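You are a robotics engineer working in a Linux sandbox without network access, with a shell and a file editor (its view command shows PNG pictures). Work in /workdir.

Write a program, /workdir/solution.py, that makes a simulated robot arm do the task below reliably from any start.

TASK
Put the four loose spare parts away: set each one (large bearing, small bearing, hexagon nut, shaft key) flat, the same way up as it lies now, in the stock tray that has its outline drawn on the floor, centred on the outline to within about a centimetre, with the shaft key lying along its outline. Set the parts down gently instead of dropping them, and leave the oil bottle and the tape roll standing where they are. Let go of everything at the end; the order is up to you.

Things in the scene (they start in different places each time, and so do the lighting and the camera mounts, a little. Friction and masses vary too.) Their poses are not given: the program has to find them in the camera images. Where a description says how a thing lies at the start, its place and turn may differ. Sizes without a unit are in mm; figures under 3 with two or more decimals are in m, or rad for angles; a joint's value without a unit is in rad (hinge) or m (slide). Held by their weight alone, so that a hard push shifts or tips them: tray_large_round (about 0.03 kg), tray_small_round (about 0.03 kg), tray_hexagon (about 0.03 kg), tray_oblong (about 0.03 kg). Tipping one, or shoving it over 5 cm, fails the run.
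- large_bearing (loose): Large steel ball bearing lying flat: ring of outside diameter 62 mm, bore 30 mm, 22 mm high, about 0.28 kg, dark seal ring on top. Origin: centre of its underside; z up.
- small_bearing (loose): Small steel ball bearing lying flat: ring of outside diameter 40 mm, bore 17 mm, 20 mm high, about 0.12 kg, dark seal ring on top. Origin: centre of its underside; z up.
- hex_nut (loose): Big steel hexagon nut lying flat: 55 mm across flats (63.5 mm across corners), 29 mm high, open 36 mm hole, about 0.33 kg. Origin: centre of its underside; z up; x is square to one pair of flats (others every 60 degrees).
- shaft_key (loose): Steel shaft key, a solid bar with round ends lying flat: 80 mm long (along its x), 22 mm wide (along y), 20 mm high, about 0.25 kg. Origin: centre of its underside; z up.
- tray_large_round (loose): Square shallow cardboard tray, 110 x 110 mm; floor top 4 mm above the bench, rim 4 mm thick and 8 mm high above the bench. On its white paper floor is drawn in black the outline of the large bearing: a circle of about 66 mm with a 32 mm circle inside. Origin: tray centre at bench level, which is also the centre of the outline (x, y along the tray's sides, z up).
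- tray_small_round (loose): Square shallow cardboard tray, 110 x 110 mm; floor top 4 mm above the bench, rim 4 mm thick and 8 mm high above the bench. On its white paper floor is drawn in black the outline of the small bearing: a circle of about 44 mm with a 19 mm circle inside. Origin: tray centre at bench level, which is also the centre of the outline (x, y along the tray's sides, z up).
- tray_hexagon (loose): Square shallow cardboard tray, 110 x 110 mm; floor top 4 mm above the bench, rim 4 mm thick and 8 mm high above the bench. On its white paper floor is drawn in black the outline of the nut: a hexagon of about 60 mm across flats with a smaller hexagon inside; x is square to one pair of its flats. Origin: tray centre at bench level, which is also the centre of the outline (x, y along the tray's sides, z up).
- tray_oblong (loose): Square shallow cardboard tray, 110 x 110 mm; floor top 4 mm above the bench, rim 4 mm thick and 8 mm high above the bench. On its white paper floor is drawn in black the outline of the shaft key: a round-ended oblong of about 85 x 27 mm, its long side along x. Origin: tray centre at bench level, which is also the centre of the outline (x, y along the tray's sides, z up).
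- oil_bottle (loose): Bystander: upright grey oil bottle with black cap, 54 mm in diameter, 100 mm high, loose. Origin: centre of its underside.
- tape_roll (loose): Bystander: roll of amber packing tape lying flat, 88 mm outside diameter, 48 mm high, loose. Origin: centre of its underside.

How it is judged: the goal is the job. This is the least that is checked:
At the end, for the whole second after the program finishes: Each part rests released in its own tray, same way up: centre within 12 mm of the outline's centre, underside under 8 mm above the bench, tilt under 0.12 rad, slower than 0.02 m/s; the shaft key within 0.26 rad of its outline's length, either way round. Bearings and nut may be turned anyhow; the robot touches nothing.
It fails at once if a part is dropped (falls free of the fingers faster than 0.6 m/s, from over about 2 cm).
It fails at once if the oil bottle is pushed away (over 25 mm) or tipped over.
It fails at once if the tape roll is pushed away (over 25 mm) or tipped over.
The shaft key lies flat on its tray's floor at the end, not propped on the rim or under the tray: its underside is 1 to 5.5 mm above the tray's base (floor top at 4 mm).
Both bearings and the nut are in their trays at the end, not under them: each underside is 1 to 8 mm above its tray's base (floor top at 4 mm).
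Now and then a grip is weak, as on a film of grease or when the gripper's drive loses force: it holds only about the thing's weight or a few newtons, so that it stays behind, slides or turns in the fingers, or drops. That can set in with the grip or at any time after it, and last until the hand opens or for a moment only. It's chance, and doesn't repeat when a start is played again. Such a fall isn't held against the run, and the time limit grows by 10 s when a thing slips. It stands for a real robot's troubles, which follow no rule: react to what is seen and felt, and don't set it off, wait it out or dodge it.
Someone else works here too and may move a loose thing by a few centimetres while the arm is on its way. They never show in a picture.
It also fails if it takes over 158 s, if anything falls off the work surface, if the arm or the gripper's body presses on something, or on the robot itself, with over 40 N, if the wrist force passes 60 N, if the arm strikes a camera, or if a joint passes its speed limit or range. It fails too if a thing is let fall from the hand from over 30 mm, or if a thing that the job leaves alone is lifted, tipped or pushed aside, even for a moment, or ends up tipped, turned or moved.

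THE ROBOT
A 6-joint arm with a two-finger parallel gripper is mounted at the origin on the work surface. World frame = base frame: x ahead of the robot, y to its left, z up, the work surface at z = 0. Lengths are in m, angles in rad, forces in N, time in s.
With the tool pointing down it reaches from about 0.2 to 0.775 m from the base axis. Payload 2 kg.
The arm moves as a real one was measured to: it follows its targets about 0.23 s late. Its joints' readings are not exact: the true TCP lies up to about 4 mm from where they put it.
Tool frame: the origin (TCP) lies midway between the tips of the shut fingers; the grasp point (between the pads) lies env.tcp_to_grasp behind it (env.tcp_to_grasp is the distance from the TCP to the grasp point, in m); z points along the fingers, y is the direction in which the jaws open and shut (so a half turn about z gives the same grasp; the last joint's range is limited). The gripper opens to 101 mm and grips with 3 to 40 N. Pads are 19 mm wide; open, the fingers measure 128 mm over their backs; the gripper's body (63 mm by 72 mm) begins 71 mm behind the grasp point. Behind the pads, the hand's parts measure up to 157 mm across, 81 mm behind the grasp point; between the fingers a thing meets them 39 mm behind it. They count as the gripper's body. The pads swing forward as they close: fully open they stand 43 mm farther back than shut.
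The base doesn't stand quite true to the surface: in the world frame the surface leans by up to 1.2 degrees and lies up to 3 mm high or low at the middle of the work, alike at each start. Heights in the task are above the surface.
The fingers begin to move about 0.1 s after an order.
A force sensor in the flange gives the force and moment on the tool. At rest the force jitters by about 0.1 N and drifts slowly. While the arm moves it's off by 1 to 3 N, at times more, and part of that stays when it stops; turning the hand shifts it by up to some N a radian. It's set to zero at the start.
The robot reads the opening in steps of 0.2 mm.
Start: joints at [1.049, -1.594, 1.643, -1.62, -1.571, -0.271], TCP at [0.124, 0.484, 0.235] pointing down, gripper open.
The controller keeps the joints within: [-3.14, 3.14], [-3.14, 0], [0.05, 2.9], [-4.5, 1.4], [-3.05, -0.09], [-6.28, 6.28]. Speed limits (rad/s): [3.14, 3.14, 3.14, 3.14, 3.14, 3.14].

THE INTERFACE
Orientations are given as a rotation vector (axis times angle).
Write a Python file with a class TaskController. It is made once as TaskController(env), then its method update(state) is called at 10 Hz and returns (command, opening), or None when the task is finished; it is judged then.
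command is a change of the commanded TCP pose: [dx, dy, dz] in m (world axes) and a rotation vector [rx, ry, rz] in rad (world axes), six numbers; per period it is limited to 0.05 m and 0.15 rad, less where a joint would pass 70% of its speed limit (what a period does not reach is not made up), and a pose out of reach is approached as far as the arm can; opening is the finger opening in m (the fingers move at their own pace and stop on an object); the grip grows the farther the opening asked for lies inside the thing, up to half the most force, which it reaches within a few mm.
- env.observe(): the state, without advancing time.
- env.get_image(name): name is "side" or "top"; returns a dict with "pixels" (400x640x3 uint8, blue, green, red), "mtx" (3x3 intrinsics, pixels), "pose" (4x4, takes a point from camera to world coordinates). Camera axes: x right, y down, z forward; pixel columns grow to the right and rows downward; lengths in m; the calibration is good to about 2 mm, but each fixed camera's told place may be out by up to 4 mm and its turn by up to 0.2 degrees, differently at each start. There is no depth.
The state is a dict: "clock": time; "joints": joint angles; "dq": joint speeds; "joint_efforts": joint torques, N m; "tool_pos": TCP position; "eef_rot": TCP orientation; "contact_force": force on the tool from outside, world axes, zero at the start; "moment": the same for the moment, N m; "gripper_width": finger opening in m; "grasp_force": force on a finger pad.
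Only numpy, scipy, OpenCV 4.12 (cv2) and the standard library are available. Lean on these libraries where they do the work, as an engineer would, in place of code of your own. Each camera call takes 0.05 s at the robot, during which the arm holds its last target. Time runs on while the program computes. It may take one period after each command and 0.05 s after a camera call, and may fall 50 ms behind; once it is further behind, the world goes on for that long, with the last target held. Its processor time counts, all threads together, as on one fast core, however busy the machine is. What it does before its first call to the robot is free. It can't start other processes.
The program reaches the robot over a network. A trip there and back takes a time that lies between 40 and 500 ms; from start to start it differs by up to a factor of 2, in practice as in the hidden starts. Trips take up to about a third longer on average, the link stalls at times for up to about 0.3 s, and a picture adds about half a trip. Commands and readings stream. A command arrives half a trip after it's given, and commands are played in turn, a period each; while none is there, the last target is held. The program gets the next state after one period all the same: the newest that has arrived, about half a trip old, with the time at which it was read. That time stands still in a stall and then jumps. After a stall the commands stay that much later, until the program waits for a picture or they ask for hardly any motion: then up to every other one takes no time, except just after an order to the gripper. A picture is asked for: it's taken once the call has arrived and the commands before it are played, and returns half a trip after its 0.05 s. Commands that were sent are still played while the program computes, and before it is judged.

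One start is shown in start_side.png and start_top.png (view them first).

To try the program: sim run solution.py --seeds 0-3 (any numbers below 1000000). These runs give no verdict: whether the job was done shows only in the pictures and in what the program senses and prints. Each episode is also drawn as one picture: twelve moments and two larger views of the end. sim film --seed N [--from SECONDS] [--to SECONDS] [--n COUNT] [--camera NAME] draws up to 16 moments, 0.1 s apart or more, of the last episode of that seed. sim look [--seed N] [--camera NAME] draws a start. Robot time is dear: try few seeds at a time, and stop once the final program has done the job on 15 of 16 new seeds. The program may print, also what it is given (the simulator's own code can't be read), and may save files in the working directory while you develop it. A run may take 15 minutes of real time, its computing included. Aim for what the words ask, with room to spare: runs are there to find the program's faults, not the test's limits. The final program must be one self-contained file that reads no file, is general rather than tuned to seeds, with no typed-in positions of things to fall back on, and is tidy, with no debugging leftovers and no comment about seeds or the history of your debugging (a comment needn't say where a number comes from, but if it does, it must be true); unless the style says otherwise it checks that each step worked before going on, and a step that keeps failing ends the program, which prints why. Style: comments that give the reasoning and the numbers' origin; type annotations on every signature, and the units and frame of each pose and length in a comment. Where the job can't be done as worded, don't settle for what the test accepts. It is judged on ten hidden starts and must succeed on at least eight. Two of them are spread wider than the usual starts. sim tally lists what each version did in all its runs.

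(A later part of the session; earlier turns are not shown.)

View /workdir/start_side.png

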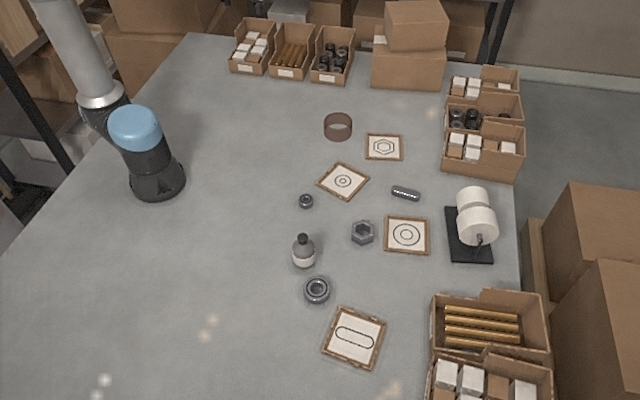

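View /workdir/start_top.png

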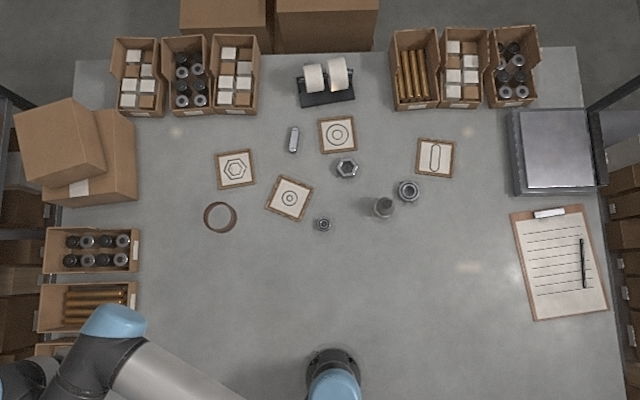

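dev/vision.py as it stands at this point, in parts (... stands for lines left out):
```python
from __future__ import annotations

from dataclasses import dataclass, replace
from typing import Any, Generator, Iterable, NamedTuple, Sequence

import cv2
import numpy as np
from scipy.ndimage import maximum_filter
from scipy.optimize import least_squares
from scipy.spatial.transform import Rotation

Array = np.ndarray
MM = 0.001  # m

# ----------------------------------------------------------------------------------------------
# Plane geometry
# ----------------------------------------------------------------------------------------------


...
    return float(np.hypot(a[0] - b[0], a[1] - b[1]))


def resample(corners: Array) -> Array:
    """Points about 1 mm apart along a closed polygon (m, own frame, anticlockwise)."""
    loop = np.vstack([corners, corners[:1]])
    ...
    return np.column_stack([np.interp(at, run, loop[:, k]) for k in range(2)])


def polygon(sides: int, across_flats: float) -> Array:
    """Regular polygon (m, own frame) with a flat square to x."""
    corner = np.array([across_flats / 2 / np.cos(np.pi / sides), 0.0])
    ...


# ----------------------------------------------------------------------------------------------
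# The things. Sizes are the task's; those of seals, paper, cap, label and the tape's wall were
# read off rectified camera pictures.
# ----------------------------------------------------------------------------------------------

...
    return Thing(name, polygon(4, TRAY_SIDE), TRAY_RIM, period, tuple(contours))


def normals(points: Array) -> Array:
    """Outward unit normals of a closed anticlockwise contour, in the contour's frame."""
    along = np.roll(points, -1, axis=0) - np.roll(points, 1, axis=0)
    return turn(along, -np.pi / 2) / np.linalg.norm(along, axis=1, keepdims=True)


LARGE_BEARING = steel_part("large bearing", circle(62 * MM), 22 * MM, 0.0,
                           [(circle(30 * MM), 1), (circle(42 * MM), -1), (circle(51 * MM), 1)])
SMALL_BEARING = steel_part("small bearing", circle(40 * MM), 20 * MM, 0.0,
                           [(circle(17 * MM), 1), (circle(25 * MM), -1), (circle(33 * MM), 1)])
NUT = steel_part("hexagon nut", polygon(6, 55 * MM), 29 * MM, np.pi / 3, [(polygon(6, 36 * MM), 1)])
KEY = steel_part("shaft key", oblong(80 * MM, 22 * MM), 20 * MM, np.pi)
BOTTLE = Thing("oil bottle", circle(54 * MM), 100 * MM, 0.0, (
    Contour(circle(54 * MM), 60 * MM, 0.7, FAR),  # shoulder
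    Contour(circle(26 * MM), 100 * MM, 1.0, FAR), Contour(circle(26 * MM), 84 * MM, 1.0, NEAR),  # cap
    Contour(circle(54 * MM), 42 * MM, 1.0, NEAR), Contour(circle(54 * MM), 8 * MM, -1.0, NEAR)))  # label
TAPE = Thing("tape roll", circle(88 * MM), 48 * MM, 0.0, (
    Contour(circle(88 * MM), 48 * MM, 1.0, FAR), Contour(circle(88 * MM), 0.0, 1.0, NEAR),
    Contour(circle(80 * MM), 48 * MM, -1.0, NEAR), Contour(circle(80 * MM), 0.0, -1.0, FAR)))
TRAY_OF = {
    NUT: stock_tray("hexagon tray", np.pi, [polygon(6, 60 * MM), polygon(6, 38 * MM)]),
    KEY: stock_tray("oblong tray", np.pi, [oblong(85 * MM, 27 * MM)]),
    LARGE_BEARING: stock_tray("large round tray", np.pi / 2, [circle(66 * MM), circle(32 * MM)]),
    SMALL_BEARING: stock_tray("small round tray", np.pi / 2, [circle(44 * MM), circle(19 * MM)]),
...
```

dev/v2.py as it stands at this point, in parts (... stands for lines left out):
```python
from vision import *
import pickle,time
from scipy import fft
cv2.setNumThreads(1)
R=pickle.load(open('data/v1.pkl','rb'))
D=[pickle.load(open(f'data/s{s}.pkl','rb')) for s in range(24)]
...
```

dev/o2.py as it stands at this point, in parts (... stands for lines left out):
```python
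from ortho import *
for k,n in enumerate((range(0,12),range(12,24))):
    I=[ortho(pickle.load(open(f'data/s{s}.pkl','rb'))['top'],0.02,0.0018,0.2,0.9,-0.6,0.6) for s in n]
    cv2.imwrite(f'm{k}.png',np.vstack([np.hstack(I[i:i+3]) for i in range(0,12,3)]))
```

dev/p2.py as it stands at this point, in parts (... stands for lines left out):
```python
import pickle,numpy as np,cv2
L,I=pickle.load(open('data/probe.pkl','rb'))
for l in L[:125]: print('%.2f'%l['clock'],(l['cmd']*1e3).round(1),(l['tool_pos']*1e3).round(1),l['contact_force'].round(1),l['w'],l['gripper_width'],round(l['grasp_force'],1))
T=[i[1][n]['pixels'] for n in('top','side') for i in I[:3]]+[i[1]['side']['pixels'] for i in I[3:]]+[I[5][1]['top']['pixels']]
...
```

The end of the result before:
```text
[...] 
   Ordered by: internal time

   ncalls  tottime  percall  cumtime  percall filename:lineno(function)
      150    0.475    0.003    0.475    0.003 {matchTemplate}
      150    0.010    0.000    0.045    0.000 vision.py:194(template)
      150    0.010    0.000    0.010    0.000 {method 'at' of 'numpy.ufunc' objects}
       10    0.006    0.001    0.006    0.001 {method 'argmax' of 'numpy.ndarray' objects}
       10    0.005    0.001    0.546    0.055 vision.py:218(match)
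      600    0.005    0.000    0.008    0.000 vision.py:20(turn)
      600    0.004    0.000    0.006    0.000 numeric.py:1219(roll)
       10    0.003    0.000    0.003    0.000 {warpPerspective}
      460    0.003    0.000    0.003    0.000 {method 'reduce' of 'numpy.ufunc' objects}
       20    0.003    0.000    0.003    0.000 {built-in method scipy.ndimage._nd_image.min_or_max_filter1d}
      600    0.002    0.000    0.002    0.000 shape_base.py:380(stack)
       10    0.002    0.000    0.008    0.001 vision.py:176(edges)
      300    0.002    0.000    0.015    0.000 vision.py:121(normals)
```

```bash
cd /workdir; python3 - <<'E'
s=open('dev/vision.py').read()
head=s[:s.index('# ----------------------------------------------------------------------------------------------\n# Seeing')]
head=head.replace("from scipy.ndimage","from scipy import fft\nfrom scipy.ndimage")
head=head.replace("(circle(42 * MM), -1), (circle(51 * MM), 1)","(circle(41 * MM), -1), (circle(50 * MM), 1)")
head=head.replace("[(circle(17 * MM), 1), (circle(25 * MM), -1), (circle(33 * MM), 1)]","[(circle(16 * MM), 1), (circle(24 * MM), -1), (circle(32 * MM), 1)]")
a=head.index('BOTTLE = ');b=head.index('TRAY_OF = ')
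head=head[:a]+'''BOTTLE = Thing("oil bottle", circle(54 * MM), 100 * MM, 0.0, (
    Contour(circle(53 * MM), 58 * MM, 0.7, FAR),  # shoulder
    Contour(circle(24 * MM), 100 * MM, 1.0, FAR),  # cap
    Contour(circle(24 * MM), 84 * MM, 1.0, NEAR),
    Contour(circle(53 * MM), 48 * MM, 1.0, NEAR),  # label
    Contour(circle(55 * MM), 14 * MM, -1.0, NEAR)))
TAPE = Thing("tape roll", circle(88 * MM), 48 * MM, 0.0, (
    Contour(circle(86 * MM), 48 * MM, 1.0, FAR), Contour(circle(88 * MM), 0.0, 1.0, NEAR),
    Contour(circle(77 * MM), 48 * MM, -1.0, NEAR), Contour(circle(79 * MM), 0.0, -1.0, FAR)))
'''+head[b:]
# normals belongs with the plane geometry
a=head.index('def normals');b=head.index('LARGE_BEARING = ');n=head[a:b];head=head[:a]+head[b:]
head=head.replace('def polygon(',n+'def polygon(')
head=head.replace('MM = 0.001  # m\n','''Steps = Generator[Array, None, None]  # yields a period's change of TCP pose (m, rad, world axes)
MM = 0.001  # m
PERIOD = 0.1  # s


class Setback(Exception):
    """A step did not work; the message says how that showed."""

''')
head=head.replace("those of seals, paper, cap, label and the tape's wall were\n# read off rectified camera pictures.","where the visible edges of bores, seals, paper, bottle and\n# tape lie was measured in rectified camera pictures.")
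doc='''"""Puts four steel spare parts into the stock trays that bear their outlines.

Two fixed cameras find every thing by matching its known edges. Each part is gripped from above
with the jaws turned clear of its neighbours, carried low, and lowered until the wrist feels the
tray. The scene is looked at again just before each grip and each set-down, and after each release.

Unless a comment says otherwise: lengths are in m, angles in rad, and "world" is the robot's base
frame. A thing's pose is (x, y, yaw). A hand pose is (x, y, z, yaw) of the TCP with the tool
pointing down; the hand's frame has the jaws moving along its y, and its z pointing up.
"""

'''
body='''# The clear part of the bench, inside the bins and boxes that line it (m, world).
AREA_LOW, AREA_HIGH = np.array([0.20, -0.54]), np.array([0.78, 0.54])
REACH = (0.25, 0.775)  # m from the base axis: the task's range, less 50 mm at the inner end


def bench_z(xy: Array) -> float:
    """Height of the bench (m, world) at xy (m, world)."""
    return float(-1.0 * MM + 0.004 * (xy[0] - 0.55) - 0.004 * xy[1])


# ----------------------------------------------------------------------------------------------
# The robot's shape
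# ----------------------------------------------------------------------------------------------


def tip_rise(opening: float) -> float:
    """How far (m) the fingertips stand above the TCP at an opening (m).

    The ends of the table are the task's; the rest was measured by touching down.
    """
    return float(np.interp(opening / MM, [0, 22, 40, 60, 80, 90, 101],
                           [0, 3.9, 8.2, 15.1, 25.0, 32.2, 43.0])) * MM


def hand_boxes(opening: float, load: Thing | None = None, load_yaw: float = 0.0) -> Array:
    """The hand as upright boxes: half x, half y, underside above the TCP (m, hand frame).

    The task's widths at full opening, 128 and 157 mm, less that opening leave 13.5 mm a side for
    the fingers and 28 mm for the knuckles. A load (turned by load_yaw; rad, hand frame) is taken
    to hang as low as it can slide before it leaves the pads.
    """
    tips = tip_rise(opening)
    boxes = [(10 * MM, opening / 2 + 13.5 * MM, tips),
             (15 * MM, opening / 2 + 28 * MM, tips + 28 * MM),
             (31.5 * MM, 36 * MM, 86 * MM)]
    if load is not None:
        boxes.append((*turn(load.footprint, load_yaw).max(axis=0), tips - load.height))
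    return np.array(boxes)


def level_gaps(hands: Array, boxes: Array, obstacles: Array) -> Array:
    """Level gap (m; negative inside) for each hand pose, box and obstacle point (m, world)."""
    local = turn(obstacles[None, :, :2] - hands[:, None, :2], -hands[:, 3:])
    beyond = np.abs(local)[:, None] - boxes[None, :, None, :2]
    x, y = beyond[..., 0], beyond[..., 1]
    return np.hypot(np.maximum(x, 0), np.maximum(y, 0)) + np.minimum(np.maximum(x, y), 0)


def clearance(hand: Array, boxes: Array, obstacles: Array) -> float:
    """Least room (m) beside or under the boxes at a hand pose; obstacles are top edges (m, world)."""
    under = hand[2] + boxes[:, 2:] - obstacles[:, 2]
    # Heights are known about twice as well as places, so room underneath counts double.
    return float(np.maximum(level_gaps(hand[None], boxes, obstacles)[0], 2 * under).min())


def robot_spheres(hand: Array, opening: float) -> Array:
    """Spheres (x, y, z, radius; m, world) that cover the robot at a hand pose and opening (m).

    They tell what the cameras cannot see. The link lengths are a UR5e's, which agree with the
    task's start pose; the radii were set against camera pictures.
    """
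    shoulder_z, upper_arm, forearm, sideways, forward, wrist_up = 0.1625, 0.425, 0.392, 0.133, 0.1, 0.333
    out = np.sqrt(hand[0] ** 2 + hand[1] ** 2 - sideways ** 2)
    wrist_r, wrist_z = out - forward, hand[2] + wrist_up
    span = np.hypot(wrist_r, wrist_z - shoulder_z)
    lift = np.arctan2(wrist_z - shoulder_z, wrist_r) + np.arccos(
        min((upper_arm ** 2 + span ** 2 - forearm ** 2) / (2 * upper_arm * span), 1.0))
    elbow_r, elbow_z = upper_arm * np.cos(lift), shoulder_z + upper_arm * np.sin(lift)
    arm = np.vstack([  # in the frame that turns with the first joint
        np.linspace((0, 0.138, shoulder_z, 0.06), (elbow_r, 0.138, elbow_z, 0.07), 12),
        np.linspace((elbow_r, 0.17, elbow_z, 0.075), (elbow_r, 0.01, elbow_z, 0.065), 6),
        np.linspace((elbow_r, 0.007, elbow_z, 0.052), (wrist_r, 0.007, wrist_z, 0.046), 16),
        np.linspace((wrist_r, -0.02, wrist_z, 0.05), (wrist_r, sideways, wrist_z, 0.048), 7),
        np.linspace((wrist_r - 0.025, sideways, wrist_z, 0.05), (out, sideways, wrist_z, 0.048), 6)])
    arm[:, :2] = turn(arm, np.arctan2(hand[1], hand[0]) - np.arctan2(sideways, out))
    tips, jaw = tip_rise(opening), opening / 2
    knuckle = (0, jaw + 0.012, tips + 0.045, 0.02)
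    finger = np.vstack([np.linspace((0, jaw + 0.006, tips + 0.006, 0.014), knuckle, 5),
                        np.linspace(knuckle, (0, 0.015, 0.11, 0.026), 5)])
    tool = np.vstack([finger, finger * [1, -1, 1, 1],  # hand frame
                      np.linspace((0, 0, 0.125, 0.04), (0, 0, wrist_up + 0.025, 0.052), 12)])
    tool[:, :2] = turn(tool, hand[3])
    tool[:, :3] += hand[:3]
    return np.vstack([arm, tool])


# ----------------------------------------------------------------------------------------------
# Seeing
# ----------------------------------------------------------------------------------------------

FREE, BLOCKED = 0, 255  # labels of a picture's pixels; a bystander labels its own with 1 + its index


class Sighting(NamedTuple):
    """Where a thing's contours fit."""

    pose: Array  # x, y (m), yaw (rad), world
    score: float  # about 0 on bare bench, about 1 for a clean fit


class View:
    """One picture, in which things are found by the direction of their edges."""

    def __init__(self, pixels: Array, intrinsics: Array, pose: Array) -> None:
        """pixels: BGR; intrinsics in pixels; pose: 4x4, camera to world, m."""
        # Weighting blue darkens cardboard and amber tape against both paper and bench.
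        self.grey = pixels.astype(np.float32) @ np.float32([0.5, 0.4, 0.1])
        self.cover = np.full(self.grey.shape, FREE, np.uint8)
        self.intrinsics, self.told_pose = intrinsics, pose
        self.correct(np.zeros(6))

    def correct(self, correction: Array) -> None:
        """Take the camera to be off its told pose by a shift (m) and a turn (rad), world axes."""
        self.eye = self.told_pose[:3, 3] + correction[:3]  # m, world
        to_camera = (Rotation.from_rotvec(correction[3:]).as_matrix() @ self.told_pose[:3, :3]).T
        self.projection = self.intrinsics @ np.column_stack([to_camera, -to_camera @ self.eye])

    def project(self, points: Array) -> Array:
        """Pixel columns and rows of points (n, 3) (m, world)."""
        image = points @ self.projection[:, :3].T + self.projection[:, 3]
        return image[:, :2] / image[:, 2:]

    def back_project(self, pixels: Array, z: Array) -> Array:
        """Where (x, y; m, world) the rays through pixels (n, 2) reach the heights z (m, world)."""
        rays = np.linalg.solve(self.projection[:, :3], np.column_stack([pixels, np.ones(len(z))]).T).T
        return self.eye[:2] + rays[:, :2] * ((z - self.eye[2]) / rays[:, 2])[:, None]

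    def shadow(self, spheres: Array) -> Array:
        """Mask of the pixels behind spheres (x, y, z, radius; m, world)."""
        depth = spheres[:, :3] @ self.projection[2, :3] + self.projection[2, 3]
        stretch = np.linalg.norm(spheres[:, :3] - self.eye, axis=1) / depth  # away from the axis
        radii = self.intrinsics[0, 0] * spheres[:, 3] / depth * stretch
        mask = np.zeros_like(self.cover)
        for (col, row), radius in zip(self.project(spheres[:, :3]), radii):
            cv2.circle(mask, (round(col), round(row)), round(radius), 1, cv2.FILLED)
        return mask > 0

    def sample(self, image: Array, points: Array) -> Array:
        """Values of a picture-sized image at points (n, 3) (m, world); 0 outside the picture."""
        pixels = self.project(points).astype(np.float32)[None]
        return cv2.remap(image.astype(np.float32, copy=False), pixels, None, cv2.INTER_LINEAR)[0]

    def open_to(self, thing: Thing) -> Array:
        """Mask of the pixels in which nothing stands before the thing."""
        own = 1 + BYSTANDERS.index(thing) if thing in BYSTANDERS else FREE
        return ((self.cover == FREE) | (self.cover == own)).astype(np.uint8)

    def visible_share(self, thing: Thing, pose: Array, z: float) -> float:
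        """Share of its contours that shows at pose (m, rad, world), underside at z (m, world)."""
        points = np.vstack([placed(contour.points, pose, z + contour.z) for contour in thing.contours])
        return float(self.sample(self.open_to(thing), points).mean())

    def edges(self, thing: Thing, origin: Array, cells: int, cell: float) -> Array:
        """Edge field round origin (x, y, z; m, world), +-cells of size cell (m).

        It lies on the level plane of the thing's first contour. Channels 0-1 are the gradient,
        2-3 the gradient at twice its angle, which ignores its sign. Both are scaled by the local
        contrast, so that dull and glaring steel score alike.
        """
        to_picture = self.projection @ [[cell, 0, origin[0] - cells * cell],
                                        [0, cell, origin[1] - cells * cell],
                                        [0, 0, origin[2] + thing.contours[0].z], [0, 0, 1]]
        shape = (2 * cells + 1,) * 2
        flat = cv2.warpPerspective(self.grey, to_picture, shape, borderMode=cv2.BORDER_REPLICATE,
                                   flags=cv2.INTER_CUBIC | cv2.WARP_INVERSE_MAP)
        shows = cv2.warpPerspective(self.open_to(thing), to_picture, shape,
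                                    flags=cv2.INTER_NEAREST | cv2.WARP_INVERSE_MAP)
        gx, gy = (shows * cv2.Sobel(flat, cv2.CV_32F, dx, 1 - dx, scale=MM / cell / 8) for dx in (1, 0))
        energy = gx * gx + gy * gy  # (grey levels per mm) squared
        noise_floor = 1.0  # keeps sensor noise and stains on the bench from being scaled up
        contrast = np.sqrt(2 * cv2.GaussianBlur(energy, (0, 0), 4 * MM / cell) + noise_floor)
        size = np.sqrt(energy) + 1e-6
        return np.array([gx, gy, (gx * gx - gy * gy) / size, 2 * gx * gy / size]) / contrast

    def templates(self, thing: Thing, origin: Array, yaws: Array, cell: float) -> Array:
        """The edge fields expected of a thing at origin (x, y, z; m, world), in cells of cell (m).

        There is one for each of yaws (rad, world).
        """
        depth = self.eye[2] - origin[2]
        to_eye = self.eye[:2] - origin[:2]
        spots, values, count = [], [], 0
        for contour in thing.contours:
            normal = turn(normals(contour.points), yaws[:, None])
            nx, ny = normal[..., 0], normal[..., 1]
            seen = contour.half * (normal @ to_eye) >= 0
            parallax = (depth - thing.contours[0].z) / (depth - contour.z)
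            spots.append(to_eye + (turn(contour.points, yaws[:, None]) - to_eye) * parallax)
            signed, either = contour.contrast * seen, (1 - abs(contour.contrast)) * seen
            values.append(np.dstack([signed * nx, signed * ny,
                                     either * (nx * nx - ny * ny), either * 2 * nx * ny]))
            count = count + seen.sum(axis=1)
        index = np.round(np.hstack(spots) / cell).astype(int)
        cells = np.abs(index).max()
        fields = np.zeros((len(yaws), 2 * cells + 1, 2 * cells + 1, 4), np.float32)
        np.add.at(fields, (np.arange(len(yaws))[:, None], index[..., 1] + cells, index[..., 0] + cells),
                  (np.hstack(values) / count[:, None, None]).astype(np.float32))
        return np.moveaxis(fields, -1, 1)

    def match(self, thing: Thing, origin: Array, yaws: Array, reach: float, cell: float) -> list[Sighting]:
        """The best fits, best first, within +-reach (m) of origin (x, y, z; m, world).

        Places are tried every cell (m), turns at yaws (rad, world). The correlation is done by
        FFT, so that the picture is transformed once for all turns.
        """
        templates = self.templates(thing, origin, yaws, cell)
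        steps = round(reach / cell)
        field = self.edges(thing, origin, steps + templates.shape[-1] // 2, cell)
        shape = (fft.next_fast_len(field.shape[-1], real=True),) * 2
        spectra = (fft.rfft2(field, shape) * fft.rfft2(templates, shape).conj()).sum(axis=1)
        scores = fft.irfft2(spectra, shape)[:, :2 * steps + 1, :2 * steps + 1]
        best, best_yaw = scores.max(axis=0), yaws[scores.argmax(axis=0)]
        peaks = np.argwhere(best == maximum_filter(best, round(30 * MM / cell)))
        peaks = peaks[np.argsort(-best[tuple(peaks.T)])[:5]]
        return [Sighting(np.array([origin[0] + (col - steps) * cell, origin[1] + (row - steps) * cell,
                                   best_yaw[row, col]]), float(best[row, col])) for row, col in peaks]

    def search(self, thing: Thing, centre: Array, reach: float) -> list[Sighting]:
        """Rough fits on the bench, at any yaw, within +-reach (m) of centre (x, y; m, world)."""
        yaws = np.arange(0.0, thing.period - 1e-6, np.pi / 15) if thing.period else np.zeros(1)
        return self.match(thing, np.r_[centre[:2], bench_z(centre)], yaws, reach, 2 * MM)

    def refine(self, thing: Thing, pose: Array, z: float, reach: float) -> Sighting:
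        """The best fit within +-reach (m) of pose (m, rad, world), underside at z (m, world)."""
        yaws = pose[2] + (np.linspace(-0.12, 0.12, 7) if thing.period else np.zeros(1))
        return self.match(thing, np.r_[pose[:2], z], yaws, reach, MM)[0]


MIN_SCORE = 0.45
MIN_VISIBLE = 0.5  # share of a thing's contours, summed over the cameras, needed to judge it
MOVED = 4 * MM  # m; a smaller change between two looks may be the cameras' disagreement
NUDGE = 70 * MM  # m; how far round its last place a thing is sought ("a few centimetres")


class Scene:
    """Where the things are, kept up to date from both cameras."""

    def __init__(self, env: Any) -> None:
        self.env = env
        self.poses: dict[Thing, Array] = {}  # m, rad, world; a part in the hand has no entry
        self.corrections = np.zeros((2, 6))  # for View.correct: top camera, side camera
        self.views: list[View] = []  # top, side
        self.disagreement = 16 * MM  # m between the cameras: each 4 mm and 0.2 degrees at 1.15 m

    def photograph(self, robot: Array) -> None:
        """Take both pictures, with the robot covered by spheres (x, y, z, radius; m, world)."""
        images = [self.env.get_image(name) for name in ("top", "side")]
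        self.views = [View(image["pixels"], image["mtx"], image["pose"]) for image in images]
        for view, correction in zip(self.views, self.corrections):
            view.correct(correction)
            view.cover[view.shadow(robot)] = BLOCKED

    def shade(self, bystander: Thing) -> None:
        """Mark what a bystander hides in the present pictures."""
        pose = self.poses[bystander]
        points = np.vstack([placed(c.points, pose, bench_z(pose) + c.z) for c in bystander.contours])
        for view in self.views:
            hull = cv2.convexHull(np.round(view.project(points)).astype(np.int32))
            behind = cv2.fillConvexPoly(np.zeros_like(view.cover), hull, 1 + BYSTANDERS.index(bystander))
            view.cover = np.maximum(view.cover, behind)

    def tray_under(self, pose: Array) -> Thing | None:
        """The tray that a place (m, world) lies in."""
        for tray in self.poses.keys() & TRAYS:
            if np.abs(turn(pose[:2] - self.poses[tray][:2], -self.poses[tray][2])).max() < TRAY_SIDE / 2:
                return tray
        return None

    def underside(self, thing: Thing, pose: Array) -> float:
        """Height (m, world) at which a thing rests at pose (m, rad, world)."""
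        return bench_z(pose) + (TRAY_FLOOR if thing in PARTS and self.tray_under(pose) else 0.0)

    def visibility(self, thing: Thing, pose: Array) -> Array:
        """For each camera, the share of the thing's contours that shows at pose (m, rad, world)."""
        return np.array([view.visible_share(thing, pose, self.underside(thing, pose)) for view in self.views])

    def possible(self, thing: Thing, pose: Array) -> bool:
        """Whether the thing can be at pose (m, rad, world), given where the others are."""
        if thing in PARTS and np.hypot(*pose[:2]) > REACH[1]:
            return False  # the labels on the bins beyond look like the key
        rivals = TRAYS if thing in TRAYS else PARTS + BYSTANDERS if thing in PARTS else THINGS
        return all(distance(pose, self.poses[other]) > 0.4 * (thing.width + other.width)
                   for other in self.poses.keys() & rivals if other is not thing)

    def bare_paper(self, part: Thing, pose: Array) -> bool:
        """Whether what fits a part at pose (m, rad, world) is only an outline drawn in a tray.

        Steel may glare as white as paper towards one camera, but hardly towards both.
        """
        tray = self.tray_under(pose)
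        if tray is None:
            return False
        floor = self.underside(part, pose)
        face = np.vstack([placed(part.footprint * k, pose, floor + part.height) for k in (0.2, 0.45, 0.7)])
        margin = placed(polygon(4, 80 * MM), self.poses[tray], floor)
        return all(np.median(view.sample(view.grey, face)) > 0.85 * np.percentile(view.sample(view.grey, margin), 70)
                   for view, share in zip(self.views, self.visibility(part, pose)) if share > MIN_VISIBLE)

    def measure(self, thing: Thing, guess: Array) -> Sighting:
        """The fit near guess (m, rad, world), from all cameras that see enough of the place."""
        shares = self.visibility(thing, guess)
        if shares.max() < MIN_VISIBLE:
            return Sighting(guess, 0.0)
        used = np.flatnonzero(shares >= MIN_VISIBLE)
        fits = [self.views[k].refine(thing, guess, self.underside(thing, guess), self.disagreement) for k in used]
        scores = np.maximum([fit.score for fit in fits], 1e-3)
        # The steep weights let a clean fit overrule a faint one.
        pose = np.average([fit.pose for fit in fits], axis=0, weights=scores ** 4)
        if thing in PARTS and self.bare_paper(thing, pose):
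            return Sighting(guess, 0.0)
        return Sighting(pose, float(scores.sum() / shares[used].sum()))

    def find(self, thing: Thing, near: Array | None) -> bool:
        """Seek a thing round near (m, rad, world), or all over the bench; note it down if found."""
        model = thing
        if thing in TRAYS and any(self.tray_under(self.poses[p]) is thing for p in self.poses.keys() & PARTS):
            model = replace(thing, contours=thing.contours[:1], period=np.pi / 2)  # its outline is covered
        if near is None:
            # The parallax in a template holds only nearby, so the bench is searched in tiles.
            half = 0.1  # m
            xs, ys = (np.linspace(low + half, high - half, int(np.ceil((high - low) / (2 * half) - 1e-6)))
                      for low, high in zip(AREA_LOW, AREA_HIGH + [0.02, 0.0]))
            rough = [fit for x in xs for y in ys for fit in self.views[0].search(model, np.array([x, y]), half)]
        else:
            rough = [fit for view in self.views for fit in view.search(model, near, NUDGE)]
        guesses: list[Sighting] = []
        for fit in sorted(rough, key=lambda sighting: -sighting.score):
            if len(guesses) == 6 or (guesses and fit.score < 0.6 * guesses[0].score):
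                break
            if self.possible(thing, fit.pose) and all(distance(fit.pose, g.pose) > 8 * MM for g in guesses):
                guesses.append(fit)
        best = max((self.measure(model, guess.pose) for guess in guesses),
                   key=lambda sighting: sighting.score, default=None)
        if best is None or best.score < MIN_SCORE:
            return False
        if thing in self.poses:
            best.pose[2] = self.poses[thing][2] + wrap(best.pose[2] - self.poses[thing][2], model.period)
        self.poses[thing] = best.pose
        return True

    def survey(self) -> None:
        """Find everything afresh, the most distinct things first."""
        self.poses.clear()
        for thing in TRAYS + (TAPE, BOTTLE, LARGE_BEARING, NUT, SMALL_BEARING, KEY):
            if not self.find(thing, None):
                raise Setback(f"the {thing.name} is nowhere to be seen")
            if thing in BYSTANDERS:
                self.shade(thing)
            if thing is TRAYS[-1]:
                self.align_cameras(TRAYS)
        self.align_cameras(TRAYS + (LARGE_BEARING, NUT, SMALL_BEARING))

    def align_cameras(self, landmarks: Sequence[Thing]) -> None:
        """Correct both cameras by the least that makes them agree; this also averages their errors."""
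        pixels, heights = [], []
        for thing in landmarks:
            pose = self.poses[thing]
            fits = [view.refine(thing, pose, bench_z(pose), self.disagreement) for view in self.views]
            if min(fit.score for fit in fits) > MIN_SCORE:
                heights.append(bench_z(pose) + thing.contours[0].z)
                pixels.append([view.project(np.array([[*fit.pose[:2], heights[-1]]]))[0]
                               for view, fit in zip(self.views, fits)])
        if len(pixels) < 2:
            return
        spread = np.repeat([2.3 * MM, np.radians(0.115)], 3)  # of errors even within the told bounds

        def misfit(scaled: Array) -> Array:
            """Disagreements in mm, and the corrections in units of their spread."""
            places = []
            for k, view in enumerate(self.views):
                view.correct(scaled.reshape(2, 6)[k] * spread)
                places.append(view.back_project(np.array(pixels)[:, k], np.array(heights)))
            return np.r_[(places[0] - places[1]).ravel() / MM, scaled]

        self.corrections = least_squares(misfit, np.zeros(12)).x.reshape(2, 6) * spread
        for view, correction in zip(self.views, self.corrections):
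            view.correct(correction)
        for thing in landmarks:
            self.poses[thing] = self.measure(thing, self.poses[thing]).pose
        self.disagreement = 6 * MM

    def track(self, things: Iterable[Thing]) -> tuple[set[Thing], set[Thing]]:
        """Update the things that show; returns those hidden and those gone from their place."""
        hidden, gone = set(), set()
        for thing in things:
            if self.visibility(thing, self.poses[thing]).max() < MIN_VISIBLE + 0.1:
                hidden.add(thing)
            elif not self.find(thing, self.poses[thing]):
                gone.add(thing)
            if thing in BYSTANDERS:
                self.shade(thing)
        return hidden, gone

    def shift(self, offset: Array) -> None:
        """Move the cameras, and all they have seen, by offset (x, y; m, world)."""
        self.corrections[:, :2] += offset
        self.poses = {thing: pose + [*offset, 0.0] for thing, pose in self.poses.items()}

    def obstacles(self, without: Sequence[Thing] = ()) -> Array:
        """Points (x, y, z; m, world) on the upper edges of all that the hand must not touch."""
        corners = np.array([AREA_LOW, [AREA_HIGH[0], AREA_LOW[1]], AREA_HIGH, [AREA_LOW[0], AREA_HIGH[1]]])
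        border = placed(resample(corners)[::15], np.zeros(3), 0.1)  # bins, taken as 0.1 m high
        points = [border[border[:, 0] > AREA_LOW[0]]]  # there are none on the robot's side
        for thing, pose in self.poses.items():
            if thing not in without:
                rims = [(thing.footprint, thing.height)]
                if thing is BOTTLE:  # body, shoulder and cap
                    rims = [(thing.footprint, 70 * MM), (circle(44 * MM), 84 * MM), (circle(26 * MM), thing.height)]
                points += [placed(rim[::6], pose, self.underside(thing, pose) + z) for rim, z in rims]
        return np.vstack(points)

    def misplacement(self, part: Thing) -> tuple[float, float]:
        """How far a part is off its outline: distance (m) and, for the key alone, turn (rad)."""
        pose, outline = self.poses[part], self.poses[TRAY_OF[part]]
        return distance(pose, outline), abs(wrap(pose[2] - outline[2], np.pi)) if part is KEY else 0.0


# ----------------------------------------------------------------------------------------------
# Planning
# ----------------------------------------------------------------------------------------------

AMPLE_ROOM = 18 * MM  # m; over twice the place error of cameras and arm together
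RELEASE_GAP = 6 * MM  # m a side by which the jaws open to let go


class Grip(NamedTuple):
    """A way to take hold of a part."""

    part: Thing
    hand: Array  # hand pose at the grip (m, rad, world)
    in_hand: Array  # the part's pose in the hand's frame (m, rad)
    width: float  # m between the pads once shut on the part
    opening: float  # m between the pads on the way down
    room: float  # m to the nearest obstacle


def plan_grip(scene: Scene, part: Thing, yaw_now: float) -> Grip:
    """The grip that best keeps clear of the part's neighbours; yaw_now is the hand's (rad, world)."""
    pose, obstacles = scene.poses[part], scene.obstacles(without=[part])
    # Each choice bears a cost, given as the room (m) that it has to gain to be worth making.
    # A hold is: hand yaw on the part (rad), shift along the hand's x (m), width (m), cost.
    if part is KEY:
        holds = [(0.0, shift, part.width, abs(shift) / 2) for shift in (0.0, -8 * MM, 8 * MM)]
        holds.append((np.pi / 2, 0.0, 80 * MM, 13 * MM))  # by its round ends
    else:
        step = part.period or np.pi / 12
        holds = [(angle, 0.0, part.width, 0.0) for angle in np.arange(0.0, np.pi - 1e-6, step)]
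    gaps = [(13 * MM, 0.0), (9 * MM, 5 * MM)]  # between pad and part on the way down
    tip_heights = [(6 * MM, 0.0), (11 * MM, 8 * MM)]  # above the underside; the second clears a rim
    sight = scene.views[1].eye[:2] - pose[:2]
    options = []
    for (angle, shift, width, hold_cost), (gap, gap_cost), (tips, tip_cost) in product(holds, gaps, tip_heights):
        # Of the two equal yaws take the one nearer half the present one: the wrist never winds up.
        yaw = yaw_now / 2 + wrap(pose[2] + angle - yaw_now / 2, np.pi)
        opening = min(width + 2 * gap, 100 * MM)
        hand = np.r_[pose[:2] + turn(np.array([shift, 0.0]), yaw),
                     scene.underside(part, pose) + tips - tip_rise(width), yaw]
        room = min(clearance(hand, hand_boxes(jaws), obstacles) for jaws in (width, opening))
        # With the jaws across the side camera's line of sight, no finger hides the part.
        hiding = abs(turn(sight, -yaw)[1]) / np.linalg.norm(sight)
        merit = min(room, AMPLE_ROOM) + 2 * min(room - 3 * MM, 0.0)
        merit -= hold_cost + gap_cost + tip_cost + 3 * MM * hiding
        options.append((merit, Grip(part, hand, np.array([-shift, 0.0, pose[2] - yaw]), width, opening, room)))
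    return max(options, key=lambda option: option[0])[1]


def plan_set_down(scene: Scene, grip: Grip) -> Array:
    """The hand pose (m, rad, world) at which the gripped part rests on its outline."""
    tray = TRAY_OF[grip.part]
    outline, obstacles = scene.poses[tray], scene.obstacles(without=[tray, grip.part])
    boxes = hand_boxes(grip.width + 2 * RELEASE_GAP)
    z = grip.hand[2] - grip.floor + scene.underside(grip.part, outline)
    options = []
    for angle in np.arange(0.0, 2 * np.pi - 1e-6, grip.part.period or np.pi / 12):
        swing = wrap(outline[2] + angle - grip.in_hand[2] - grip.hand[3], 2 * np.pi)
        yaw = grip.hand[3] + swing
        hand = np.r_[outline[:2] - turn(grip.in_hand, yaw), z, yaw]
        # The less the hand turns, the more of the cameras' error cancels between grip and set-down.
        options.append((min(clearance(hand, boxes, obstacles), AMPLE_ROOM) - 3 * MM * abs(swing), hand))
    return max(options, key=lambda option: option[0])[1]


def plan_carry(scene: Scene, grip: Grip, start: Array, goal: Array) -> Array:
    """Hand poses along a level way from above start to above goal (m, rad, world).

    It bends round tall things instead of rising over them where it can: a part that falls from
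    low down lands the same way up and strikes nothing.
    """
    obstacles = scene.obstacles()
    obstacles = obstacles[obstacles[:, 2] > bench_z(goal) + TRAY_RIM + 6 * MM]
    boxes = hand_boxes(grip.width, grip.part, grip.in_hand[2])
    boxes[-1, 0] += abs(grip.in_hand[0])
    over_rims = max(bench_z(start), bench_z(goal)) + TRAY_RIM + 6 * MM - boxes[-1, 2]
    over_obstacles = obstacles[:, 2] + 10 * MM - boxes[:, 2:]
    t = np.linspace(0.0, 1.0, 40)[:, None]
    span = distance(start, goal)
    across = np.r_[turn(goal - start, np.pi / 2) / max(span, MM), 0.0, 0.0]
    options = []
    for bulge in np.linspace(-0.18, 0.18, 13):  # m, at the middle of the way
        way = start + t * (goal - start) + 4 * t * (1 - t) * bulge * across
        radii = np.hypot(way[:, 0], way[:, 1])
        if bulge and (radii.min() < REACH[0] or radii.max() > REACH[1]):
            continue
        run = np.r_[0.0, np.cumsum(np.linalg.norm(np.diff(way[:, :2], axis=0), axis=1))]
        # At its ends the way is slow and may have little room; in between it keeps 30 mm.
        margin = np.minimum(6 * MM + 0.3 * np.minimum(run, run[-1] - run), 30 * MM)
        in_the_way = (level_gaps(way, boxes, obstacles) < margin[:, None, None]).any(axis=0)
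        way[:, 2] = over_obstacles[in_the_way].max(initial=over_rims)
        options.append((run[-1] + 5 * way[0, 2], way))
    return min(options, key=lambda option: option[0])[1]


def plan_viewpoint(scene: Scene, things: Iterable[Thing], hand: Array, opening: float) -> Array:
    """A hand pose near hand (m, rad, world), at its height, that bares the things to the top camera."""
    view = scene.views[0]
    points = np.vstack([placed(circle(size)[::10], scene.poses[thing], 0.0)
                        for thing in things for size in (thing.width / 2, thing.width + NUDGE)])
    options = []
    for radius, bearing in product(np.arange(0.3, 0.7, 0.1), np.arange(-1.0, 1.35, 0.15)):  # m, rad
        pose = np.r_[turn(np.array([radius, 0.0]), bearing), hand[2:]]
        if abs(pose[1]) < AREA_HIGH[1] - 80 * MM:
            covered = view.sample(view.shadow(robot_spheres(pose, opening)), points).mean()
            options.append((distance(pose, hand) + 10 * covered, pose))
    return min(options, key=lambda option: option[0])[1]


# ----------------------------------------------------------------------------------------------
# Moving
# ----------------------------------------------------------------------------------------------

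TRAVEL_Z = 0.125  # m, world: TCP height at which the empty hand passes over the bottle
FREE_SPEED, CARRY_SPEED = 0.45, 0.22  # m/s at the fastest point of a move
ACCELERATION = 0.8  # m/s^2
TURN_ARM = 0.25  # m; for timing, a turn counts as the arc at this radius: 1.8 rad/s at FREE_SPEED
COLLISION = 20.0  # N; well above what moving and turning put on the sensor
TOUCH = 4.0  # N upward; over the 3 N by which the sensor may be off in motion
SQUEEZE = 8 * MM  # m by which the jaws are ordered inside a part, to reach the full 20 N


class Arm:
    """Motion primitives. Each is a generator that yields one command a period."""

    def __init__(self, state: dict[str, Any]) -> None:
        self.state = state
        self.rotation = Rotation.from_rotvec(state["eef_rot"])  # commanded, tool to world
        x_axis = self.rotation.apply([1.0, 0.0, 0.0])
        self.hand = np.r_[state["tool_pos"], np.arctan2(x_axis[1], x_axis[0])]  # commanded; m, rad, world
        self.opening = float(state["gripper_width"])  # m, commanded
        self.held_width: float | None = None  # m between the pads while a part is held

    def step(self, hand: Array) -> Steps:
        """Command a hand pose (m, rad, world) for one period, and watch what is held."""
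        rotation = Rotation.from_euler("xz", [np.pi, hand[3]])
        command = np.r_[hand[:3] - self.hand[:3], (rotation * self.rotation.inv()).as_rotvec()]
        self.hand, self.rotation = hand.copy(), rotation
        yield command
        if self.held_width is not None and self.state["gripper_width"] < self.opening + 1.5 * MM:
            self.held_width = None
            raise Setback("it slipped out of the fingers")

    def pause(self, seconds: float) -> Steps:
        """Hold still."""
        for _ in range(round(seconds / PERIOD)):
            yield from self.step(self.hand)

    def at_height(self, z: float) -> Array:
        """The commanded hand pose (m, rad, world) with its height set to z (m, world)."""
        return np.r_[self.hand[:2], z, self.hand[3]]

    def follow(self, way: Array, speed: float) -> Steps:
        """Move through hand poses (m, rad, world), easing in and out, at up to speed (m/s)."""
        way = np.vstack([self.hand, way])
        turn_arm = speed / TURN_SPEED  # m of travel that a radian counts as
        run = np.r_[0.0, np.cumsum(np.linalg.norm(np.diff(way, axis=0) * [1, 1, 1, turn_arm], axis=1))]
        seconds = max(np.pi / 2 * run[-1] / speed, np.pi * np.sqrt(run[-1] / (2 * ACCELERATION)))
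        for phase in np.linspace(0.0, np.pi, int(np.ceil(seconds / PERIOD)) + 1)[1:]:
            done = run[-1] * (1 - np.cos(phase)) / 2
            target = np.array([np.interp(done, run, column) for column in way.T])
            rising = target[2] > self.hand[2]
            yield from self.step(target)
            if not rising and np.linalg.norm(self.state["contact_force"]) > COLLISION:
                raise Setback("the hand ran into something")

    def settle(self, tolerance: float = 2 * MM) -> Steps:
        """Wait until the arm is within tolerance (m) of the commanded place."""
        for _ in range(30):
            if np.linalg.norm(self.state["tool_pos"] - self.hand[:3]) < tolerance:
                return
            yield from self.step(self.hand)
        self.hand[:3] = self.state["tool_pos"]  # the controller drops what it cannot reach
        raise Setback("the arm did not get where it was sent")

    def travel(self, goal: Array) -> Steps:
        """Take the empty hand up, over everything, and down to goal (m, rad, world)."""
        if distance(self.hand, goal) > 2 * MOVED or abs(goal[3] - self.hand[3]) > 0.3:
            z = max(TRAVEL_Z, goal[2], self.hand[2])
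            yield from self.follow(self.at_height(z), FREE_SPEED)
            way = np.linspace(self.hand, np.r_[goal[:2], z, goal[3]], 20)
            radii = np.linalg.norm(way[:, :2], axis=1, keepdims=True)
            way[:, :2] *= np.maximum(min(0.35, radii[0, 0], radii[-1, 0]) / radii, 1.0)  # round the base
            yield from self.follow(way, FREE_SPEED)
        yield from self.follow(goal, FREE_SPEED)

    def feel_down(self, z: float, lead: float, rest_force: float) -> Generator[Array, None, bool]:
        """Lower the TCP to z (m, world); stops and returns True if the hand is borne up first.

        In contact the arm presses with up to 17 N for each mm that the command is ahead of it
        (measured). Keeping the command within lead (m) of the reading thus bounds the force, however
        late the readings come. rest_force is the upward force (N) read out of contact.
        """
        for _ in range(300):
            reached = self.state["tool_pos"][2]
            if self.state["contact_force"][2] - rest_force > TOUCH:
                yield from self.step(self.at_height(reached))
                return True
            if reached < z + lead / 2:
                return False
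            yield from self.step(self.at_height(min(self.hand[2], max(z, reached - lead, self.hand[2] - lead / 4))))
        raise Setback("the arm would not go down")

    def set_jaws(self, opening: float) -> Steps:
        """Move the jaws to opening (m) at 60 mm/s, which shoves a part instead of striking it."""
        steps = int(np.ceil(abs(opening - self.opening) / (6 * MM)))
        for self.opening in np.linspace(self.opening, opening, steps + 1)[1:]:
            yield from self.step(self.hand)

    def close_on(self, width: float) -> Steps:
        """Grip a part that should measure width (m), and check that it is held firmly."""
        yield from self.set_jaws(width - SQUEEZE)
        firm = 0
        for _ in range(16):
            yield from self.step(self.hand)
            measured, force = self.state["gripper_width"], self.state["grasp_force"]
            if self.state["contact_force"][2] > COLLISION:
                raise Setback("the fingertips came down on something")
            firm = firm + 1 if abs(measured - width) < 3 * MM and force > 10.0 else 0  # half the full grip
            if firm == 2:
                self.held_width = measured
                return
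        raise Setback(f"no firm grip: the jaws stand at {measured / MM:.0f} mm with {force:.0f} N")

    def open_to(self, opening: float) -> Steps:
        """Let go, and wait until the jaws have opened to opening (m)."""
        self.held_width = None
        yield from self.set_jaws(opening)
        for _ in range(30):
            yield from self.step(self.hand)
            if self.state["gripper_width"] > opening - 3 * MM:
                return
        raise Setback("the jaws would not open")


# ----------------------------------------------------------------------------------------------
# The job
# ----------------------------------------------------------------------------------------------

MAX_TRIES = 5  # for each part
TIME_LIMIT, TIME_PER_PART = 158.0, 28.0  # s: the task's limit; a slow pick and place
WELL_PLACED = (6 * MM, 0.13)  # m, rad: half of what the task allows
JUST_PLACED = (10 * MM, 0.22)  # m, rad: left alone once there is no time to do better


class TaskController:
    """Runs the job as one generator, advanced by a step in each period."""

    def __init__(self, env: Any) -> None:
        cv2.setNumThreads(1)  # all threads' time is counted, so more of them only add overhead
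        self.scene = Scene(env)
        self.arm = Arm(env.observe())
        self.home = self.arm.hand.copy()  # m, rad, world: from here the arm hides none of the work
        self.grip: Grip | None = None  # how the part in the hand is held
        self.job = self.run()

    def update(self, state: dict[str, Any]) -> tuple[Array, float] | None:
        """The next change of TCP pose (m, rad, world axes) and finger opening (m); None at the end."""
        self.arm.state = state
        try:
            return next(self.job), float(self.arm.opening)
        except StopIteration:
            self.report("all four parts are in their trays")
        except Setback as setback:
            self.report(f"giving up: {setback}")
        return None

    def report(self, message: str) -> None:
        """Print a message with the robot's time."""
        print(f"{self.arm.state['clock']:5.1f} s  {message}")

    def run(self) -> Steps:
        """Put parts away until a clear look at all four shows them on their outlines."""
        yield from self.survey()
        tries = dict.fromkeys(PARTS, 0)
        while True:
            if not self.parts_to_do():
                yield from self.look_from_aside(PARTS + TRAYS)
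                if not self.parts_to_do():
                    return
            part = min(self.parts_to_do(), key=self.effort)
            tries[part] += 1
            if tries[part] > MAX_TRIES:
                raise Setback(f"the {part.name} is not in place after {MAX_TRIES} tries")
            try:
                yield from self.pick(part)
                yield from self.place(self.grip)
            except Setback as setback:
                self.report(f"{part.name}: {setback}")
                yield from self.recover(part)

    def parts_to_do(self) -> list[Thing]:
        """The parts that are not yet on their outlines."""
        limits = WELL_PLACED if self.arm.state["clock"] < TIME_LIMIT - TIME_PER_PART else JUST_PLACED
        return [part for part in PARTS if np.greater(self.scene.misplacement(part), limits).any()]

    def effort(self, part: Thing) -> tuple[bool, bool, float]:
        """Sort key: last if another part lies in its tray, late if it is hemmed in, else nearest (m) first."""
        poses = self.scene.poses
        blocked = any(self.scene.tray_under(poses[other]) is TRAY_OF[part] for other in PARTS if other is not part)
        hemmed_in = plan_grip(self.scene, part, self.arm.hand[3]).room < AMPLE_ROOM / 2
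        return blocked, hemmed_in, distance(poses[part], self.arm.hand)

    def photograph(self) -> Steps:
        """Let the arm come to rest and take both pictures."""
        yield from self.arm.settle()
        hand, opening = self.arm.hand, self.arm.state["gripper_width"]
        spheres = robot_spheres(hand, opening)
        if self.grip is not None:
            part = self.grip.part
            outline = placed(0.75 * part.footprint[::12], self.grip.in_hand, 0.0)
            middle = placed(outline, hand[[0, 1, 3]], hand[2] - self.grip.hand[2] + self.grip.floor + part.height / 2)
            spheres = np.vstack([spheres, np.column_stack([middle, np.full(len(middle), 0.75 * part.height)])])
        self.scene.photograph(spheres)

    def survey(self) -> Steps:
        """Find everything from the start pose, with fresh pictures if the first ones fail."""
        for tries_left in (2, 1, 0):
            yield from self.photograph()
            try:
                return self.scene.survey()
            except Setback:
                if not tries_left:
                    raise

    def look(self, wanted: Sequence[Thing]) -> Generator[Array, None, set[Thing]]:
        """Look at the wanted things, the bystanders and all near the hand; returns those in doubt."""
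        yield from self.photograph()
        poses = self.scene.poses
        things = [thing for thing in BYSTANDERS + TRAYS + PARTS if thing in poses and (
            thing in BYSTANDERS or thing in wanted or distance(poses[thing], self.arm.hand) < 0.13)]
        hidden, gone = self.scene.track(things)
        return {thing for thing in hidden | gone
                if thing in wanted or (thing in gone and distance(poses[thing], self.arm.hand) < 0.16)}

    def look_from_aside(self, things: Collection[Thing]) -> Steps:
        """Move the arm out of the way to find things; as a last resort search the whole bench."""
        arm = self.arm
        raised = arm.at_height(TRAVEL_Z)
        yield from self.go_to(plan_viewpoint(self.scene, things, raised, arm.opening))
        lost = (yield from self.look(things)) & set(things)
        if lost:
            yield from arm.travel(self.home)
            lost &= yield from self.look(lost)
        for thing in sorted(lost, key=THINGS.index):
            if not self.scene.find(thing, None):
                raise Setback(f"the {thing.name} is nowhere to be seen")

    def go_to(self, goal: Array) -> Steps:
        """Move the empty hand to goal (m, rad, world), or carry the held part to low above it."""
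        if self.grip is None:
            yield from self.arm.travel(goal)
            return
        way = plan_carry(self.scene, self.grip, self.arm.hand, goal)
        yield from self.arm.follow(way[0], CARRY_SPEED)
        yield from self.arm.follow(way, CARRY_SPEED)

    def pick(self, part: Thing) -> Steps:
        """Hover over a part, make sure that it is still there, grip it and lift it."""
        arm, scene = self.arm, self.scene
        grip = plan_grip(scene, part, arm.hand[3])
        seen_from_aside = False
        for _ in range(MAX_TRIES):
            arm.opening = grip.opening
            touch_z = grip.floor + part.height - tip_rise(grip.opening)  # TCP with tips level with its top
            yield from arm.travel(np.r_[grip.hand[:2], touch_z + HOVER, grip.hand[3]])
            doubtful = yield from self.look([part, TRAY_OF[part]])
            doubtful.discard(TRAY_OF[part])  # it is checked again before the set-down
            if doubtful and not seen_from_aside:
                yield from self.look_from_aside(doubtful)
                seen_from_aside = True
            grip = plan_grip(scene, part, 2 * grip.hand[3])
            if distance(grip.hand, arm.hand) < 2 * MOVED:
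                break
        else:
            raise Setback("it does not stay in one place")
        arm.opening = grip.opening
        touch_z = grip.floor + part.height - tip_rise(grip.opening)
        yield from arm.travel(np.r_[grip.hand[:2], arm.hand[2], grip.hand[3]])
        rest_force = arm.state["contact_force"][2]
        yield from arm.follow(arm.at_height(max(touch_z + HEIGHT_DOUBT, grip.hand[2])), CARRY_SPEED)
        yield from arm.settle()
        if (yield from arm.feel_down(grip.hand[2], BRISK_LEAD, rest_force)):
            raise Setback("a finger met something on the way down")
        yield from arm.close_on(grip.width)
        self.grip = grip
        del scene.poses[part]
        # Lift the pads clear of where the part lay: if it stayed behind, the jaws now shut.
        yield from arm.follow(arm.at_height(grip.hand[2] + part.height + TRAY_RIM), CARRY_SPEED)
        yield from arm.settle()

    def place(self, grip: Grip) -> Steps:
        """Carry the held part to its tray, make sure of the tray, set the part down and check it."""
        arm, scene, part, tray = self.arm, self.scene, grip.part, TRAY_OF[grip.part]
        goal = plan_set_down(scene, grip)
        seen_from_aside = False
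        for _ in range(MAX_TRIES):
            yield from self.go_to(goal)
            yield from arm.follow(arm.at_height(min(arm.hand[2], goal[2] + HOVER)), CARRY_SPEED)
            doubtful = yield from self.look([tray])
            if doubtful and not seen_from_aside:
                yield from self.look_from_aside(doubtful)
                seen_from_aside = True
            goal = plan_set_down(scene, grip)
            if distance(goal, arm.hand) < 2 * MOVED and abs(goal[3] - arm.hand[3]) < 0.3:
                break
        else:
            raise Setback("its tray does not stay in one place")
        yield from self.set_down(goal)
        yield from arm.follow(arm.at_height(TRAVEL_Z), FREE_SPEED)
        if (yield from self.look([part, tray])) & {part, tray}:
            yield from self.look_from_aside([part, tray])
        offset, angle = scene.misplacement(part)
        self.report(f"{part.name} set down {offset / MM:.1f} mm and {angle:.2f} rad off its outline")
        self.learn_aim(scene.poses[part][:2] - scene.poses[tray][:2], grip.hand[3], goal[3])

    def set_down(self, goal: Array) -> Steps:
        """Lower the held part until it is borne, expected at hand pose goal (m, rad, world); let go."""
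        arm, grip = self.arm, self.grip
        rest_force = arm.state["contact_force"][2]
        # The part may have slid down in the pads, so feel the way from that far up.
        yield from arm.follow(goal + [0, 0, grip.part.height - 8 * MM, 0], CARRY_SPEED)
        yield from arm.settle()
        if not ((yield from arm.feel_down(goal[2] + 2 * MM, BRISK_LEAD, rest_force))
                or (yield from arm.feel_down(goal[2] - 10 * MM, GENTLE_LEAD, rest_force))):
            raise Setback("nothing bore it where it should have come to rest")
        yield from arm.open_to(grip.width + 2 * RELEASE_GAP)
        self.note_released()

    def note_released(self) -> None:
        """Enter the part that has left the hand as lying under it, until it is seen again."""
        yaw = self.arm.hand[3]
        xy = self.arm.state["tool_pos"][:2] + turn(self.grip.in_hand, yaw)
        self.scene.poses[self.grip.part] = np.r_[xy, yaw + self.grip.in_hand[2]]
        self.grip = None

    def learn_aim(self, miss: Array, grip_yaw: float, release_yaw: float) -> None:
        """Correct the offset between cameras and arm from a set-down's miss (x, y; m, world).

        The jaws centre a part along their travel, but across it the aiming error stays in the
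        grip and is carried from grip_yaw to release_yaw (rad, world). This is a Kalman update.
        """
        if np.linalg.norm(miss) > 15 * MM:
            return  # more than calibration explains: the part slid, or the tray was moved
        x_axis = np.array([1.0, 0.0])
        effect = np.eye(2) - np.outer(turn(x_axis, release_yaw), turn(x_axis, grip_yaw))
        doubt = self.aim_doubt + (1 * MM) ** 2 * np.eye(2)  # the offset varies over the bench
        gain = doubt @ effect.T @ np.linalg.inv(effect @ doubt @ effect.T + (1.5 * MM) ** 2 * np.eye(2))
        self.aim_doubt = doubt - gain @ effect @ doubt
        self.scene.shift(-gain @ miss)

    def recover(self, part: Thing) -> Steps:
        """After a setback: empty the hand without dropping anything, back off and find the part again."""
        arm = self.arm
        if arm.held_width is not None:  # put it back where it came from, a place known to be free
            yield from self.go_to(self.grip.hand)
            yield from arm.settle()
            yield from self.set_down(self.grip.hand)
        elif self.grip is not None:
            self.note_released()
        yield from arm.open_to(min(max(arm.opening, part.width) + SQUEEZE + 2 * RELEASE_GAP, 100 * MM))
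        yield from self.look_from_aside([part])
'''
s=doc+head+body
s=s.replace("from typing import Any, Generator","from itertools import product\nfrom typing import Any, Collection, Generator")
s=s.replace('def resample(','''def placed(points: Array, pose: Array, z: float) -> Array:
    """Points (m, own frame) set at pose (m, rad) and height z (m): x, y, z in the pose's frame."""
    return np.column_stack([turn(points, pose[2]) + pose[:2], np.full(len(points), z)])


def resample(''')
s=s.replace("    width: float  # m between the pads once","    floor: float  # height of the part's underside at the grip (m, world)\n    width: float  # m between the pads once")
s=s.replace("scene.underside(part, pose) + tips - tip_rise(width), yaw]","floor + tips - tip_rise(width), yaw]").replace("    sight = scene.views[1]","    floor = scene.underside(part, pose)\n    sight = scene.views[1]").replace("pose[2] - yaw]), width,","pose[2] - yaw]), floor, width,")
s=s.replace("TURN_ARM = 0.25  # m; for timing, a turn counts as the arc at this radius: 1.8 rad/s at FREE_SPEED","TURN_SPEED = 1.2  # rad/s; with the base turning too, the last joint stays under the controller's cap")
s=s.replace("MAX_TRIES = 5  # for each part\n","""MAX_TRIES = 5  # for each part, and for each approach
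HOVER = 40 * MM  # m above the target for the last look; the side camera sees in under the hand
HEIGHT_DOUBT = 3 * MM  # m above a part's top from where the fingers feel their way
BRISK_LEAD = 2.4 * MM  # m, for Arm.feel_down where no contact is expected: at most about 40 N
GENTLE_LEAD = 1.2 * MM  # m, where it is expected: touches down at under 3 mm/s
""")
s=s.replace("        self.job = self.run()","        self.aim_doubt = (3 * MM) ** 2 * np.eye(2)  # covariance of the camera-to-arm offset (m^2, world)\n        self.job = self.run()")
open('solution.py','w').write(s)
E
cat > dev/v3.py <<'E'
import sys; sys.path.insert(0,'/workdir')
from solution import *
import pickle,time
from ortho import ortho
cv2.setNumThreads(1)
from multiprocessing import Pool
class Env:
    def __init__(s,d): s.d=d
    def get_image(s,n): return s.d[n]
def one(s):
    d=pickle.load(open(f'data/s{s}.pkl','rb'))
    sc=Scene(Env(d));t=time.process_time()
    sc.photograph(robot_spheres(np.array([.124,.484,.235,1.32]),.1))
    try: sc.survey()
    except Setback as e: return sc.poses,f'{s} {e}'
    t1=time.process_time()
    msg='%2d %.1fs '%(s,t1-t)+' '.join('%2.0f/%2.0f'%tuple(min(99,100*v.refine(th,sc.poses[th],bench_z(sc.poses[th]),.003).score) for v in sc.views) for th in THINGS[4:])
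    t1=time.process_time();sc.track(THINGS);t2=time.process_time()
    for p in PARTS:
        g=plan_grip(sc,p,0);goal=plan_set_down(sc,g);q=sc.poses.pop(p);w=plan_carry(sc,g,g.hand,goal);sc.poses[p]=q
        msg+=' | w%2.0f o%2.0f t%2.0f r%3.0f h%3.0f'%(g.width*1e3,g.opening*1e3,(g.hand[2]+tip_rise(g.width)-g.floor)*1e3,g.room*1e3,(w[0,2]-g.hand[2])*1e3)
    t3=time.process_time();plan_viewpoint(sc,PARTS,np.array([.5,0,.125,0]),.05)
    return sc.poses,msg+' %.2f %.2f %.2f'%(t2-t1,t3-t2,time.process_time()-t3)
if __name__=='__main__':
  R=Pool(4).map(one,range(24))
  for r in R: print(r[1])
  rows=[]
  for th in THINGS[4:]:
    row=[]
    for s in range(24):
        d=pickle.load(open(f'data/s{s}.pkl','rb'));p=R[s][0].get(th,np.array([0.2,0,0]));h=.06
        o=ortho(d['top'],th.contours[0].z,.0015,p[0]-h,p[0]+h+1e-6,p[1]-h,p[1]+h+1e-6).copy()
        for q in turn(th.footprint,p[2])[::9]:
            o[round(40-q[0]/.0015),round(40-q[1]/.0015)]=(0,0,255)
        row.append(o)
    rows.append(np.hstack(row))
  L,I=pickle.load(open('data/probe.pkl','rb'));T=[]
  for i,n in((1,'top'),(1,'side'),(2,'side'),(3,'side'),(4,'side'),(7,'side')):
    st,im=I[i];im=im[n];v=View(im['pixels'],im['mtx'],im['pose']);a=Arm(st);px=im['pixels'].copy()
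    if i<3:
        c,_=cv2.findContours(v.shadow(robot_spheres(a.hand,a.opening)).astype(np.uint8),cv2.RETR_LIST,1);cv2.drawContours(px,c,-1,(0,255,0))
    else:
        px=cv2.resize(px,None,fx=3,fy=3,interpolation=cv2.INTER_CUBIC);px=(255*(px/255)**.5).astype(np.uint8)
        for b in hand_boxes(a.opening):
            q=v.project(placed(np.array([[1,1],[1,-1],[-1,-1],[-1,1]])*b[:2],a.hand[[0,1,3]],a.hand[2]+b[2]))
            cv2.polylines(px,[(q*3+1).astype(np.int32)],True,(0,255,0))
        px=px[70:470,680:1320]
    T.append(px)
  cv2.imwrite('m.png',np.vstack(rows+[np.hstack(T[:3]),np.hstack(T[3:])]))
E
OMP_NUM_THREADS=1 python3 dev/v3.py
```

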